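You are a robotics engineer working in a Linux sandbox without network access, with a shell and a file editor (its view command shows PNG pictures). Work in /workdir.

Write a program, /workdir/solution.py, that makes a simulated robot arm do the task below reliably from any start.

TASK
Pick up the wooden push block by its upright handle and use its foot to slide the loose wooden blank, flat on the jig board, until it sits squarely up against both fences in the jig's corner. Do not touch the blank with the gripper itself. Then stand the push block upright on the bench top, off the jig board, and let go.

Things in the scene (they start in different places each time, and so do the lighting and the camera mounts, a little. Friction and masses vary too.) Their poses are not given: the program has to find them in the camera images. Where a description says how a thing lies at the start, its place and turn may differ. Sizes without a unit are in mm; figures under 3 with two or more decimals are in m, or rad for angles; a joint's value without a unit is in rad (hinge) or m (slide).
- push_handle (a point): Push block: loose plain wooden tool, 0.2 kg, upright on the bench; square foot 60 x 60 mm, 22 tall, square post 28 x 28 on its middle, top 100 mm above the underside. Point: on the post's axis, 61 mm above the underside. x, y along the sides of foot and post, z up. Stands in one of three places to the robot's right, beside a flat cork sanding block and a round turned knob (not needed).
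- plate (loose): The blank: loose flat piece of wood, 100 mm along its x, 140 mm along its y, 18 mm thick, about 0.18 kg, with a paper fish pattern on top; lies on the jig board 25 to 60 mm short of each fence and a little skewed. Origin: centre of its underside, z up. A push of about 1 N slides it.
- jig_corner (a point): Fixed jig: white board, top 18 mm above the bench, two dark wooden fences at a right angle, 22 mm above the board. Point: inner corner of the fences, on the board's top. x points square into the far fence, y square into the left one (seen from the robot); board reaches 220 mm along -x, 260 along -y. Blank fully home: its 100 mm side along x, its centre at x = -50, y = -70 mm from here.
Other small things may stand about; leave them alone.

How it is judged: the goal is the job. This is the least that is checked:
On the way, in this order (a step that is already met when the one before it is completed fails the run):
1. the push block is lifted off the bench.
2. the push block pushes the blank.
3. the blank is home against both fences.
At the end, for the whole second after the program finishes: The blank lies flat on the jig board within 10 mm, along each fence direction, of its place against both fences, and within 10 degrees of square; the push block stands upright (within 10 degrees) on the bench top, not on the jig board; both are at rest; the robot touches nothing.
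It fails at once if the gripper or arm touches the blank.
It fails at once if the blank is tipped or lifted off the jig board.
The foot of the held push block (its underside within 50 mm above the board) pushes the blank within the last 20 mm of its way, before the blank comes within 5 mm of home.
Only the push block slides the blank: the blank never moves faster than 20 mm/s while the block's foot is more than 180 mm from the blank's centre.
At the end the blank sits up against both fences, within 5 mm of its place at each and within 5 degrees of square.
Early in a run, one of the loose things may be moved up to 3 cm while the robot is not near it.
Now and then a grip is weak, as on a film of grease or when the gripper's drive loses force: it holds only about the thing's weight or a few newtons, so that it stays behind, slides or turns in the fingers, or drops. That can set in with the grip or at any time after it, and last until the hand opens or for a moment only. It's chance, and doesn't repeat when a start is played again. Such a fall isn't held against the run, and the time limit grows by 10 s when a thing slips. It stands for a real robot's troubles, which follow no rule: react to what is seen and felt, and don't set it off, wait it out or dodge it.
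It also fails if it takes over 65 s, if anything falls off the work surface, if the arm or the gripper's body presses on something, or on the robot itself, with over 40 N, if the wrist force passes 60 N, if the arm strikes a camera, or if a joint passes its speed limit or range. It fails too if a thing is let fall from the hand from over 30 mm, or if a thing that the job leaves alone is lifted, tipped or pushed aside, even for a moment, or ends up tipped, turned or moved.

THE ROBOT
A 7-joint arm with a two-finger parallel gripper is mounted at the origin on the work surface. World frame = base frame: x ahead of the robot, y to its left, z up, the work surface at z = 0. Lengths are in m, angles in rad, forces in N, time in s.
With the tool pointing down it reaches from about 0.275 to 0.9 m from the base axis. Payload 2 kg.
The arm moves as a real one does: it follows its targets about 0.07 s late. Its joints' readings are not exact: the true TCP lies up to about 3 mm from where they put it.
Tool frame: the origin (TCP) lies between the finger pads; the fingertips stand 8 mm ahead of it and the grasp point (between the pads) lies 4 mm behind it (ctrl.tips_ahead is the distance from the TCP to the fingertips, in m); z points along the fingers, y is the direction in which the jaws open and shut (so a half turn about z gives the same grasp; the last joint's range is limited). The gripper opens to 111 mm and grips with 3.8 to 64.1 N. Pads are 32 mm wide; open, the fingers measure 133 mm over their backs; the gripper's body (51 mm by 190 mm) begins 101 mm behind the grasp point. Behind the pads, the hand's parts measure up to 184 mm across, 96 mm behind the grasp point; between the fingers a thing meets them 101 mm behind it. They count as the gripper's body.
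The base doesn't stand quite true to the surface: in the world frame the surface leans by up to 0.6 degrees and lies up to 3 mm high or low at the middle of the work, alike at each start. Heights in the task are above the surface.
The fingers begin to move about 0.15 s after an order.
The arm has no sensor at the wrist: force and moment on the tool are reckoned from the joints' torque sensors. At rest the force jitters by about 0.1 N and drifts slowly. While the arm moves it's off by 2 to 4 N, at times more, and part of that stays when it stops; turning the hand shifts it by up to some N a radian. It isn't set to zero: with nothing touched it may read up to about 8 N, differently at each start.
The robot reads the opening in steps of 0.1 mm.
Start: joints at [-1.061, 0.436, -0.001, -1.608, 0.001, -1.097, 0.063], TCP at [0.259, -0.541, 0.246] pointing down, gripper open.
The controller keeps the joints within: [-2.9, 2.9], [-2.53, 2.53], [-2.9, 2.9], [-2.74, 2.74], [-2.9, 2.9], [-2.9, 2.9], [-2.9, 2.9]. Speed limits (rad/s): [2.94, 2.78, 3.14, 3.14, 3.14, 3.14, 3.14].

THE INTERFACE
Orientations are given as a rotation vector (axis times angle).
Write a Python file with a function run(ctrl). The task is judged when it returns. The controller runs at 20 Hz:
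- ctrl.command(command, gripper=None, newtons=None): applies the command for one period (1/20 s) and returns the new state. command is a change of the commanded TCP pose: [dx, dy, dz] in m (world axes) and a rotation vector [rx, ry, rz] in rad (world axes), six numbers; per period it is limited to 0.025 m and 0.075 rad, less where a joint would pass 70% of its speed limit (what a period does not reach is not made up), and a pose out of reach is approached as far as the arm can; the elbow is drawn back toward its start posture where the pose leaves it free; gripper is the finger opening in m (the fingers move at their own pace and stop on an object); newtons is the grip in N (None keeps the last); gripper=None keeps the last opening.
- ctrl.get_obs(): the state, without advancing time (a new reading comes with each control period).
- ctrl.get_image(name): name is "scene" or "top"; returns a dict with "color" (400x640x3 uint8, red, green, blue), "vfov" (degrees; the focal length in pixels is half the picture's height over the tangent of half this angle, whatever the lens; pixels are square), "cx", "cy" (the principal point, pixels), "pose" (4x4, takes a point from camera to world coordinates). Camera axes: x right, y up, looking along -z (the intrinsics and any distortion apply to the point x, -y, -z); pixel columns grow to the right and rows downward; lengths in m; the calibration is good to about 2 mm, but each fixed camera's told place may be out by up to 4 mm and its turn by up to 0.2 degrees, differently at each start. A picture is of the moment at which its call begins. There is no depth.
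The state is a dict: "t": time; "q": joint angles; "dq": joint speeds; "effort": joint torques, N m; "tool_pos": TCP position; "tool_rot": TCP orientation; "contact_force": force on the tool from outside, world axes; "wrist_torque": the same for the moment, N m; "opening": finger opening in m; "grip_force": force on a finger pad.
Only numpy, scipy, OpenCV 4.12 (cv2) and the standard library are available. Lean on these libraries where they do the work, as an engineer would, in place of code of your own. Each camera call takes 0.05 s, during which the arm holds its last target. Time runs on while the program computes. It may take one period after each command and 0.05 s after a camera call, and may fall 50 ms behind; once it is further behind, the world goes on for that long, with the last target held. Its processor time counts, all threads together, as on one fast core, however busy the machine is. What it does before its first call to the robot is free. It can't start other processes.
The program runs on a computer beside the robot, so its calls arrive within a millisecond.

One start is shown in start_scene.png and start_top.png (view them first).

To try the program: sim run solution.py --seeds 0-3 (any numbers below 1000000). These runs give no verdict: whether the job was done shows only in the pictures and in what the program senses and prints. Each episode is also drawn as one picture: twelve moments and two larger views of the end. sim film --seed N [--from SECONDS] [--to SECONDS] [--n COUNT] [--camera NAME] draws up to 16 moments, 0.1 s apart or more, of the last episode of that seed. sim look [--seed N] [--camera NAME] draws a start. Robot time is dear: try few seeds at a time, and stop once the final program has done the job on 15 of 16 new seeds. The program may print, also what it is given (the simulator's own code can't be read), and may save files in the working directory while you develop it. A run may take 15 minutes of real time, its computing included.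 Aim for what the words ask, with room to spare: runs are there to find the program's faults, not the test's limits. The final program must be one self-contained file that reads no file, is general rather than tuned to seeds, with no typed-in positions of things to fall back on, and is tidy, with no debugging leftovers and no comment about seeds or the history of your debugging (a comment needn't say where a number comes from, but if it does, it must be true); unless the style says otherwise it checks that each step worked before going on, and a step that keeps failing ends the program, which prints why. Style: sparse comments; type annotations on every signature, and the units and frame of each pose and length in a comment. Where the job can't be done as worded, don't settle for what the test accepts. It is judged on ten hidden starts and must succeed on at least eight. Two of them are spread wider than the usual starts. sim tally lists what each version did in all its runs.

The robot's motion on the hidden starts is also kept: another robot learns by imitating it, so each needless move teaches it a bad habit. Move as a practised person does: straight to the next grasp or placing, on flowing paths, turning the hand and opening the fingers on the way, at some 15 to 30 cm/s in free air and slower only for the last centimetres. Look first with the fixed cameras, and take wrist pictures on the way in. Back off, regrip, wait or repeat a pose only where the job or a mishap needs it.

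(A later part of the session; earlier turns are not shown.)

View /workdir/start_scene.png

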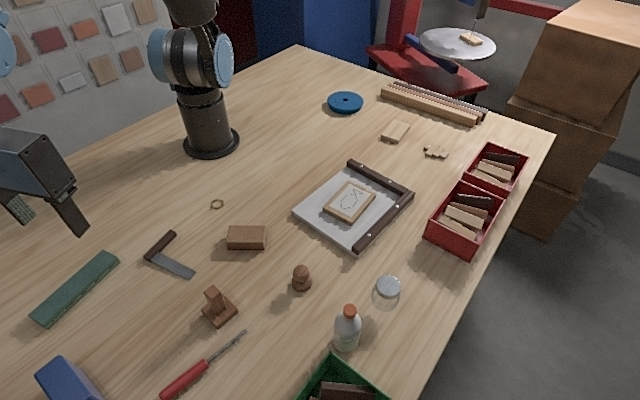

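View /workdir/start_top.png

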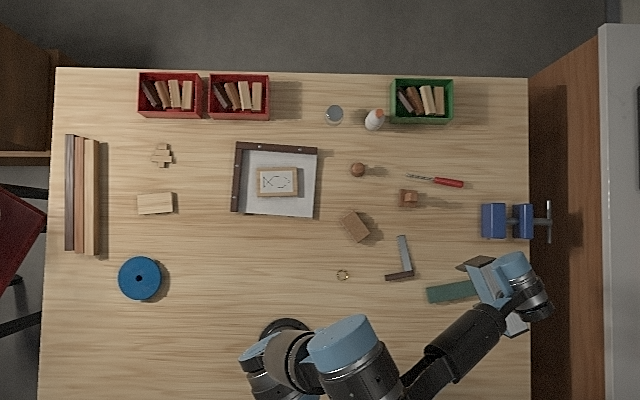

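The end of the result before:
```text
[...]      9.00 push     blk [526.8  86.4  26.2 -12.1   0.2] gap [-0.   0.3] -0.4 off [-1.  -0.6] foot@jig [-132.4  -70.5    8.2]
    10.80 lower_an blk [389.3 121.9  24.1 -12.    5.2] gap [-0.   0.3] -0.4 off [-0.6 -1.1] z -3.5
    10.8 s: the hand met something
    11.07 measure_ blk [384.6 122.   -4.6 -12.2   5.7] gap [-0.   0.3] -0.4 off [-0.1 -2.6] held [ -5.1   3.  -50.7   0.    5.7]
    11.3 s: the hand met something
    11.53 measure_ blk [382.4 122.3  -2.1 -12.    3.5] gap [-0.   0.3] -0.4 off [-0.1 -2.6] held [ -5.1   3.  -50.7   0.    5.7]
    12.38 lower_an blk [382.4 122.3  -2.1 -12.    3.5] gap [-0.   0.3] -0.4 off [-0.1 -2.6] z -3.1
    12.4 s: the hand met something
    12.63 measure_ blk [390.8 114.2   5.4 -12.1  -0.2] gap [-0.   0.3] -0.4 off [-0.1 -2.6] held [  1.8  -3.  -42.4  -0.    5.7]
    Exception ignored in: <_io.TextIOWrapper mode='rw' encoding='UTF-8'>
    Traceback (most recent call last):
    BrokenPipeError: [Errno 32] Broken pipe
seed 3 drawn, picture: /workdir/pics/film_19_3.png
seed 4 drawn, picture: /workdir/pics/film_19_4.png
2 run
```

```bash
cd /workdir; cat > tr.py <<'E'
import pickle,numpy as np,sys
np.set_printoptions(precision=1,suppress=True,linewidth=200)
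d=pickle.load(open(f'logs/s{sys.argv[1]}.pkl','rb')); c0=np.array([.25858,-.5409,.24576])
for c,o in d['log']:
    c0=c0+c[:3]
    if any(float(a)<=o['t']<=float(b) for a,b in zip(sys.argv[2::2],sys.argv[3::2])): print('%.2f'%o['t'],c0*1e3,'v%4.0f'%(np.linalg.norm(c[:3])*2e4),(o['tool_pos']-c0)*1000,o['contact_force'],'%.1f %.1f'%(o['opening']*1000,o['grip_force']))
E
python3 tr.py 3 2.2 3.3 5.4 6.6 8.7 9.6 10.4 11.7; ls logs
```

```text
2.23 [ 477.  -311.7   53.2] v 111 [-1.  -0.6  8.4] [-1.   1.3  0.4] 70.0 0.0
2.28 [ 477.  -311.7   49.7] v  70 [-0.4 -0.7  5.3] [-0.6  0.5 -0. ] 70.0 0.0
2.33 [ 477.  -311.7   48. ] v  33 [-1.1 -0.7  1.8] [-1.   0.3 -0.5] 70.0 0.0
2.43 [ 477.  -311.7   48. ] v   0 [-1.8 -0.1 -1.8] [-0.4 -0.2 -0.3] 70.0 0.0
2.48 [ 477.  -311.7   48. ] v   0 [-1.5  0.3 -1.4] [-0.7 -0.3 -0.5] 70.0 0.0
2.53 [ 477.  -311.7   48. ] v   0 [-1.   0.2 -0.4] [-0.7  0.  -0. ] 70.0 0.0
2.58 [ 477.  -311.7   48. ] v   0 [-0.5 -0.3  0.5] [-0.6  0.1 -0.1] 63.7 0.0
2.63 [ 477.  -311.7   48. ] v   0 [-0.1 -0.7  1.1] [-0.8  0.2  0.1] 52.1 0.0
2.68 [ 477.  -311.7   48. ] v   0 [ 0.1 -0.9  1.5] [-1.2  0.1 -0.4] 38.6 0.0
2.73 [ 477.  -311.7   48. ] v   0 [ 0.3 -0.8  1.7] [-0.5 -0.7 -2.1] 27.8 40.0
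2.78 [ 477.  -311.7   48. ] v   0 [ 0.4 -0.8  1.9] [-1.  -0.2 -2.2] 27.8 40.0
2.88 [ 477.  -311.7   49. ] v  20 [ 0.4 -0.6  0.8] [-1.1 -0.3 -2.2] 27.8 40.0
2.93 [ 477.  -311.7   52. ] v  60 [ 0.5 -0.4 -2.1] [-0.4 -0.2 -2.5] 27.8 40.0
2.98 [ 477.  -311.7   57. ] v 100 [-0.1  0.  -6.1] [-0.2 -0.3 -3.7] 27.8 40.0
3.03 [ 477.  -311.6   67.5] v 210 [ -1.1   0.5 -13.4] [ 0.2 -0.1 -5.4] 27.8 40.0
3.13 [ 476.2 -309.8   75.2] v 158 [ 0.4 -1.9 -7.5] [ 0.4 -1.5 -2.3] 27.8 40.0
3.18 [ 475.  -307.    78.5] v  91 [ 2.3 -4.6 -4.6] [ 0.8 -0.9 -1.8] 27.8 40.0
3.23 [ 473.3 -302.8   80.4] v  98 [ 3.6 -7.  -0.9] [ 0.3 -1.4 -1. ] 27.8 40.0
3.28 [ 469.5 -293.5   80.9] v 201 [  6.2 -13.1   2.1] [ 1.4 -2.6 -0.5] 27.8 40.0
5.43 [547.9  51.   75.9] v  70 [ 0.3 -4.9  0.7] [ 0.2 -0.8 -2.1] 27.8 40.0
5.48 [547.8  54.5  75.9] v  70 [ 0.2 -5.   0.7] [ 0.3 -0.8 -1.9] 27.8 40.0
5.53 [547.7  59.8  75.9] v 105 [ 0.3 -6.6  0.7] [ 0.5 -0.7 -2.4] 27.8 40.0
5.63 [547.6  63.8  75.9] v  80 [ 0.3 -3.2  0.7] [ 0.9 -0.3 -2.4] 27.8 40.0
5.68 [547.6  64.8  75.9] v  21 [ 0.2 -1.7  0.7] [ 0.6 -0.1 -2.1] 27.8 40.0
5.73 [547.6  65.7  75.9] v  18 [ 0.1 -0.7  0.7] [ 1.   0.2 -1.6] 27.8 40.0
5.78 [547.5  67.1  75.9] v  27 [ 0.2 -1.   0.7] [ 1.2 -0.3 -1.8] 27.8 40.0
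5.88 [547.5  68.4  75.9] v  27 [ 0.2 -1.6  0.7] [ 1.2 -0.6 -1.9] 27.8 40.0
5.93 [547.5  69.3  75.9] v  18 [ 0.2 -2.1  0.7] [ 1.1 -0.6 -1.9] 27.8 40.0
5.98 [547.4  70.2  75.9] v  18 [ 0.2 -2.2  0.7] [ 1.1 -0.5 -1.7] 27.8 40.0
6.03 [547.4  71.6  75.9] v  27 [ 0.3 -2.7  0.7] [ 0.9 -0.2 -1.9] 27.8 40.0
6.13 [547.3  72.9  75.9] v  27 [ 0.3 -1.9  0.7] [ 0.8  0.3 -1.6] 27.8 40.0
6.18 [547.3  73.8  75.9] v  18 [ 0.5 -2.4  0.8] [ 2.8 -5.9 -1.9] 27.8 40.0
6.28 [546.9  72.9  75.9] v  20 [ 1.  -1.4  0.9] [ 2.7 -5.1 -1.8] 27.8 40.0
6.33 [545.7  70.1  75.9] v  60 [2.1 1.3 0.9] [ 2.6 -2.8 -1.7] 27.8 40.0
6.38 [543.7  65.6  75.9] v 100 [3.2 5.5 0.5] [ 1.8  2.2 -1.3] 27.8 40.0
6.43 [538.1  57.8  75.9] v 192 [ 6.6 11.1 -0.3] [ 2.   2.8 -0.9] 27.8 40.0
6.53 [529.8  53.2  75.9] v 190 [ 6.6  4.3 -0.7] [ 0.4  0.8 -0.5] 27.8 40.0
6.58 [522.7  52.3  75.9] v 143 [ 9.3  1.  -0.5] [ 1.6  0.8 -0.8] 27.8 40.0
8.78 [504.1 168.   75.9] v 105 [-3.4 -0.7  0.6] [-1.   1.3 -2.3] 27.8 40.0
8.83 [507.6 168.2  75.9] v  70 [-4.6 -0.9  0.6] [-1.9  1.  -2.1] 27.8 40.0
8.88 [510.6 168.4  75.9] v  58 [-4.2 -0.8  0.7] [-1.4  0.7 -2.3] 27.8 40.0
8.93 [512.3 168.5  75.9] v  35 [-2.1 -0.6  0.7] [-0.4  1.1 -2.1] 27.8 40.0
9.03 [513.6 168.5  75.9] v  27 [ 0.  -0.6  0.3] [-0.2  1.1 -2.4] 27.8 40.0
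9.08 [514.5 168.6  75.9] v  18 [-0.9 -0.8  0.2] [-0.7  1.1 -2.4] 27.8 40.0
9.13 [515.4 168.6  75.9] v  18 [-1.4 -0.8  0.4] [-1.   0.7 -2.3] 27.8 40.0
9.18 [516.8 168.7  75.9] v  27 [-1.9 -0.6  0.7] [-1.2  0.8 -2.4] 27.8 40.0
9.28 [518.1 168.8  75.9] v  27 [-2.3 -0.6  0.8] [-4.2  1.  -1.3] 27.8 40.0
9.33 [519.  168.8  75.9] v  18 [-3.  -0.8  0.6] [-6.4  1.6 -0.9] 27.8 40.0
9.43 [518.1 168.8  76.2] v  20 [-1.9 -1.1 -0.2] [-7.2  1.2 -0.7] 27.8 40.0
9.48 [515.3 168.6  77.2] v  60 [ 0.8 -1.  -1.2] [-4.7  0.8 -1.5] 27.8 40.0
9.53 [510.5 168.3  78.5] v  99 [ 5.3 -0.4 -2.4] [-0.1  0.9 -2.2] 27.8 40.0
9.58 [499.6 167.3  80.4] v 221 [13.9  0.7 -3.6] [ 2.8  1.5 -2.3] 27.8 40.0
10.43 [371.6 149.8  57.4] v  90 [ 1.  -0.4  5.3] [-1.9  0.4 -2.7] 27.8 40.0
10.48 [371.6 149.8  56.9] v  10 [ 0.2 -1.   1.6] [-1.6  0.2 -2.6] 27.8 40.0
10.53 [371.6 149.9  56. ] v  18 [-0.  -1.3 -0.1] [-0.9  0.7 -2.2] 27.8 40.0
10.58 [371.6 150.   55.1] v  18 [-0.1 -1.4 -0.2] [-1.   0.9 -1.8] 27.8 40.0
10.63 [371.6 150.1  54.2] v  18 [ 0.4 -1.2  0.5] [-1.   0.5 -1.4] 27.8 40.0
10.68 [371.6 150.3  53.3] v  18 [ 0.8 -0.8  1.3] [-0.8  0.4 -1.9] 27.8 40.0
10.73 [371.6 150.4  52.5] v  18 [ 1.1 -0.4  2.1] [-0.6  0.3 -1.8] 27.8 40.0
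10.78 [371.6 150.5  51.6] v  18 [ 1.2 -0.1  2.5] [-0.7  0.3 -1.6] 27.8 40.0
10.83 [371.6 150.6  50.7] v  18 [ 1.1 -0.   2.6] [-0.9  0.5 -1.4] 27.8 40.0
10.88 [371.6 150.8  49.8] v  18 [ 0.9 -0.1  2.5] [-0.7  0.3 -1.2] 27.8 40.0
10.93 [371.6 150.9  48.9] v  18 [ 0.7 -0.3  2.3] [-0.6  0.5 -1.1] 27.8 40.0
10.98 [371.6 151.   48. ] v  18 [ 0.5 -0.4  2.1] [-0.5  0.6 -1.4] 27.8 40.0
11.03 [371.6 151.1  47.1] v  18 [ 0.3 -0.4  1.9] [-0.4  0.4 -1.6] 27.8 40.0
11.08 [371.5 151.2  46.2] v  18 [ 0.3 -0.5  1.8] [-0.2  0.6 -1.6] 27.8 40.0
11.13 [371.5 151.4  45.3] v  18 [ 0.2 -0.5  1.8] [-0.7  0.9  3.4] 27.8 40.0
11.18 [371.5 151.4  45.3] v   0 [ 0.3 -0.4  1.6] [-8.6  3.8 65.4] 27.8 40.0
11.23 [371.5 151.4  45.3] v   0 [ 0.3 -0.4  1.6] [-5.9  1.8 36.7] 27.8 40.0
11.28 [371.5 151.4  45.3] v   0 [ 0.3 -0.4  1.6] [-4.6  1.6 29.9] 27.8 40.0
11.33 [371.5 151.4  45.3] v   0 [ 0.8 -0.1  1.4] [0.3 1.  0.7] 34.2 0.0
11.38 [371.5 151.4  45.3] v   0 [ 0.7 -0.1  1.1] [-0.2  0.7  0.4] 45.8 0.0
11.43 [371.5 151.4  45.3] v   0 [ 0.5 -0.2  0.8] [-0.3  0.6  0.1] 59.0 0.0
11.48 [371.5 151.4  46.3] v  20 [ 0.4 -0.3 -0.3] [-0.6  0.6 -0.2] 66.1 0.0
11.53 [371.5 151.4  49.3] v  60 [-0.1 -0.7 -3.1] [-0.4  0.7 -0.6] 68.7 0.0
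11.58 [371.5 151.4  54.3] v 100 [-1.5 -1.4 -6.8] [-0.7  0.6 -1.3] 69.5 0.0
11.63 [371.5 151.4  61.3] v 140 [ -2.5  -1.9 -10.3] [-1.   0.6 -1.5] 69.8 0.0
11.68 [371.5 151.4  70.3] v 180 [ -2.7  -2.  -13.1] [-0.8  0.3 -2.3] 69.9 0.0
s3.pkl
s4.pkl
```

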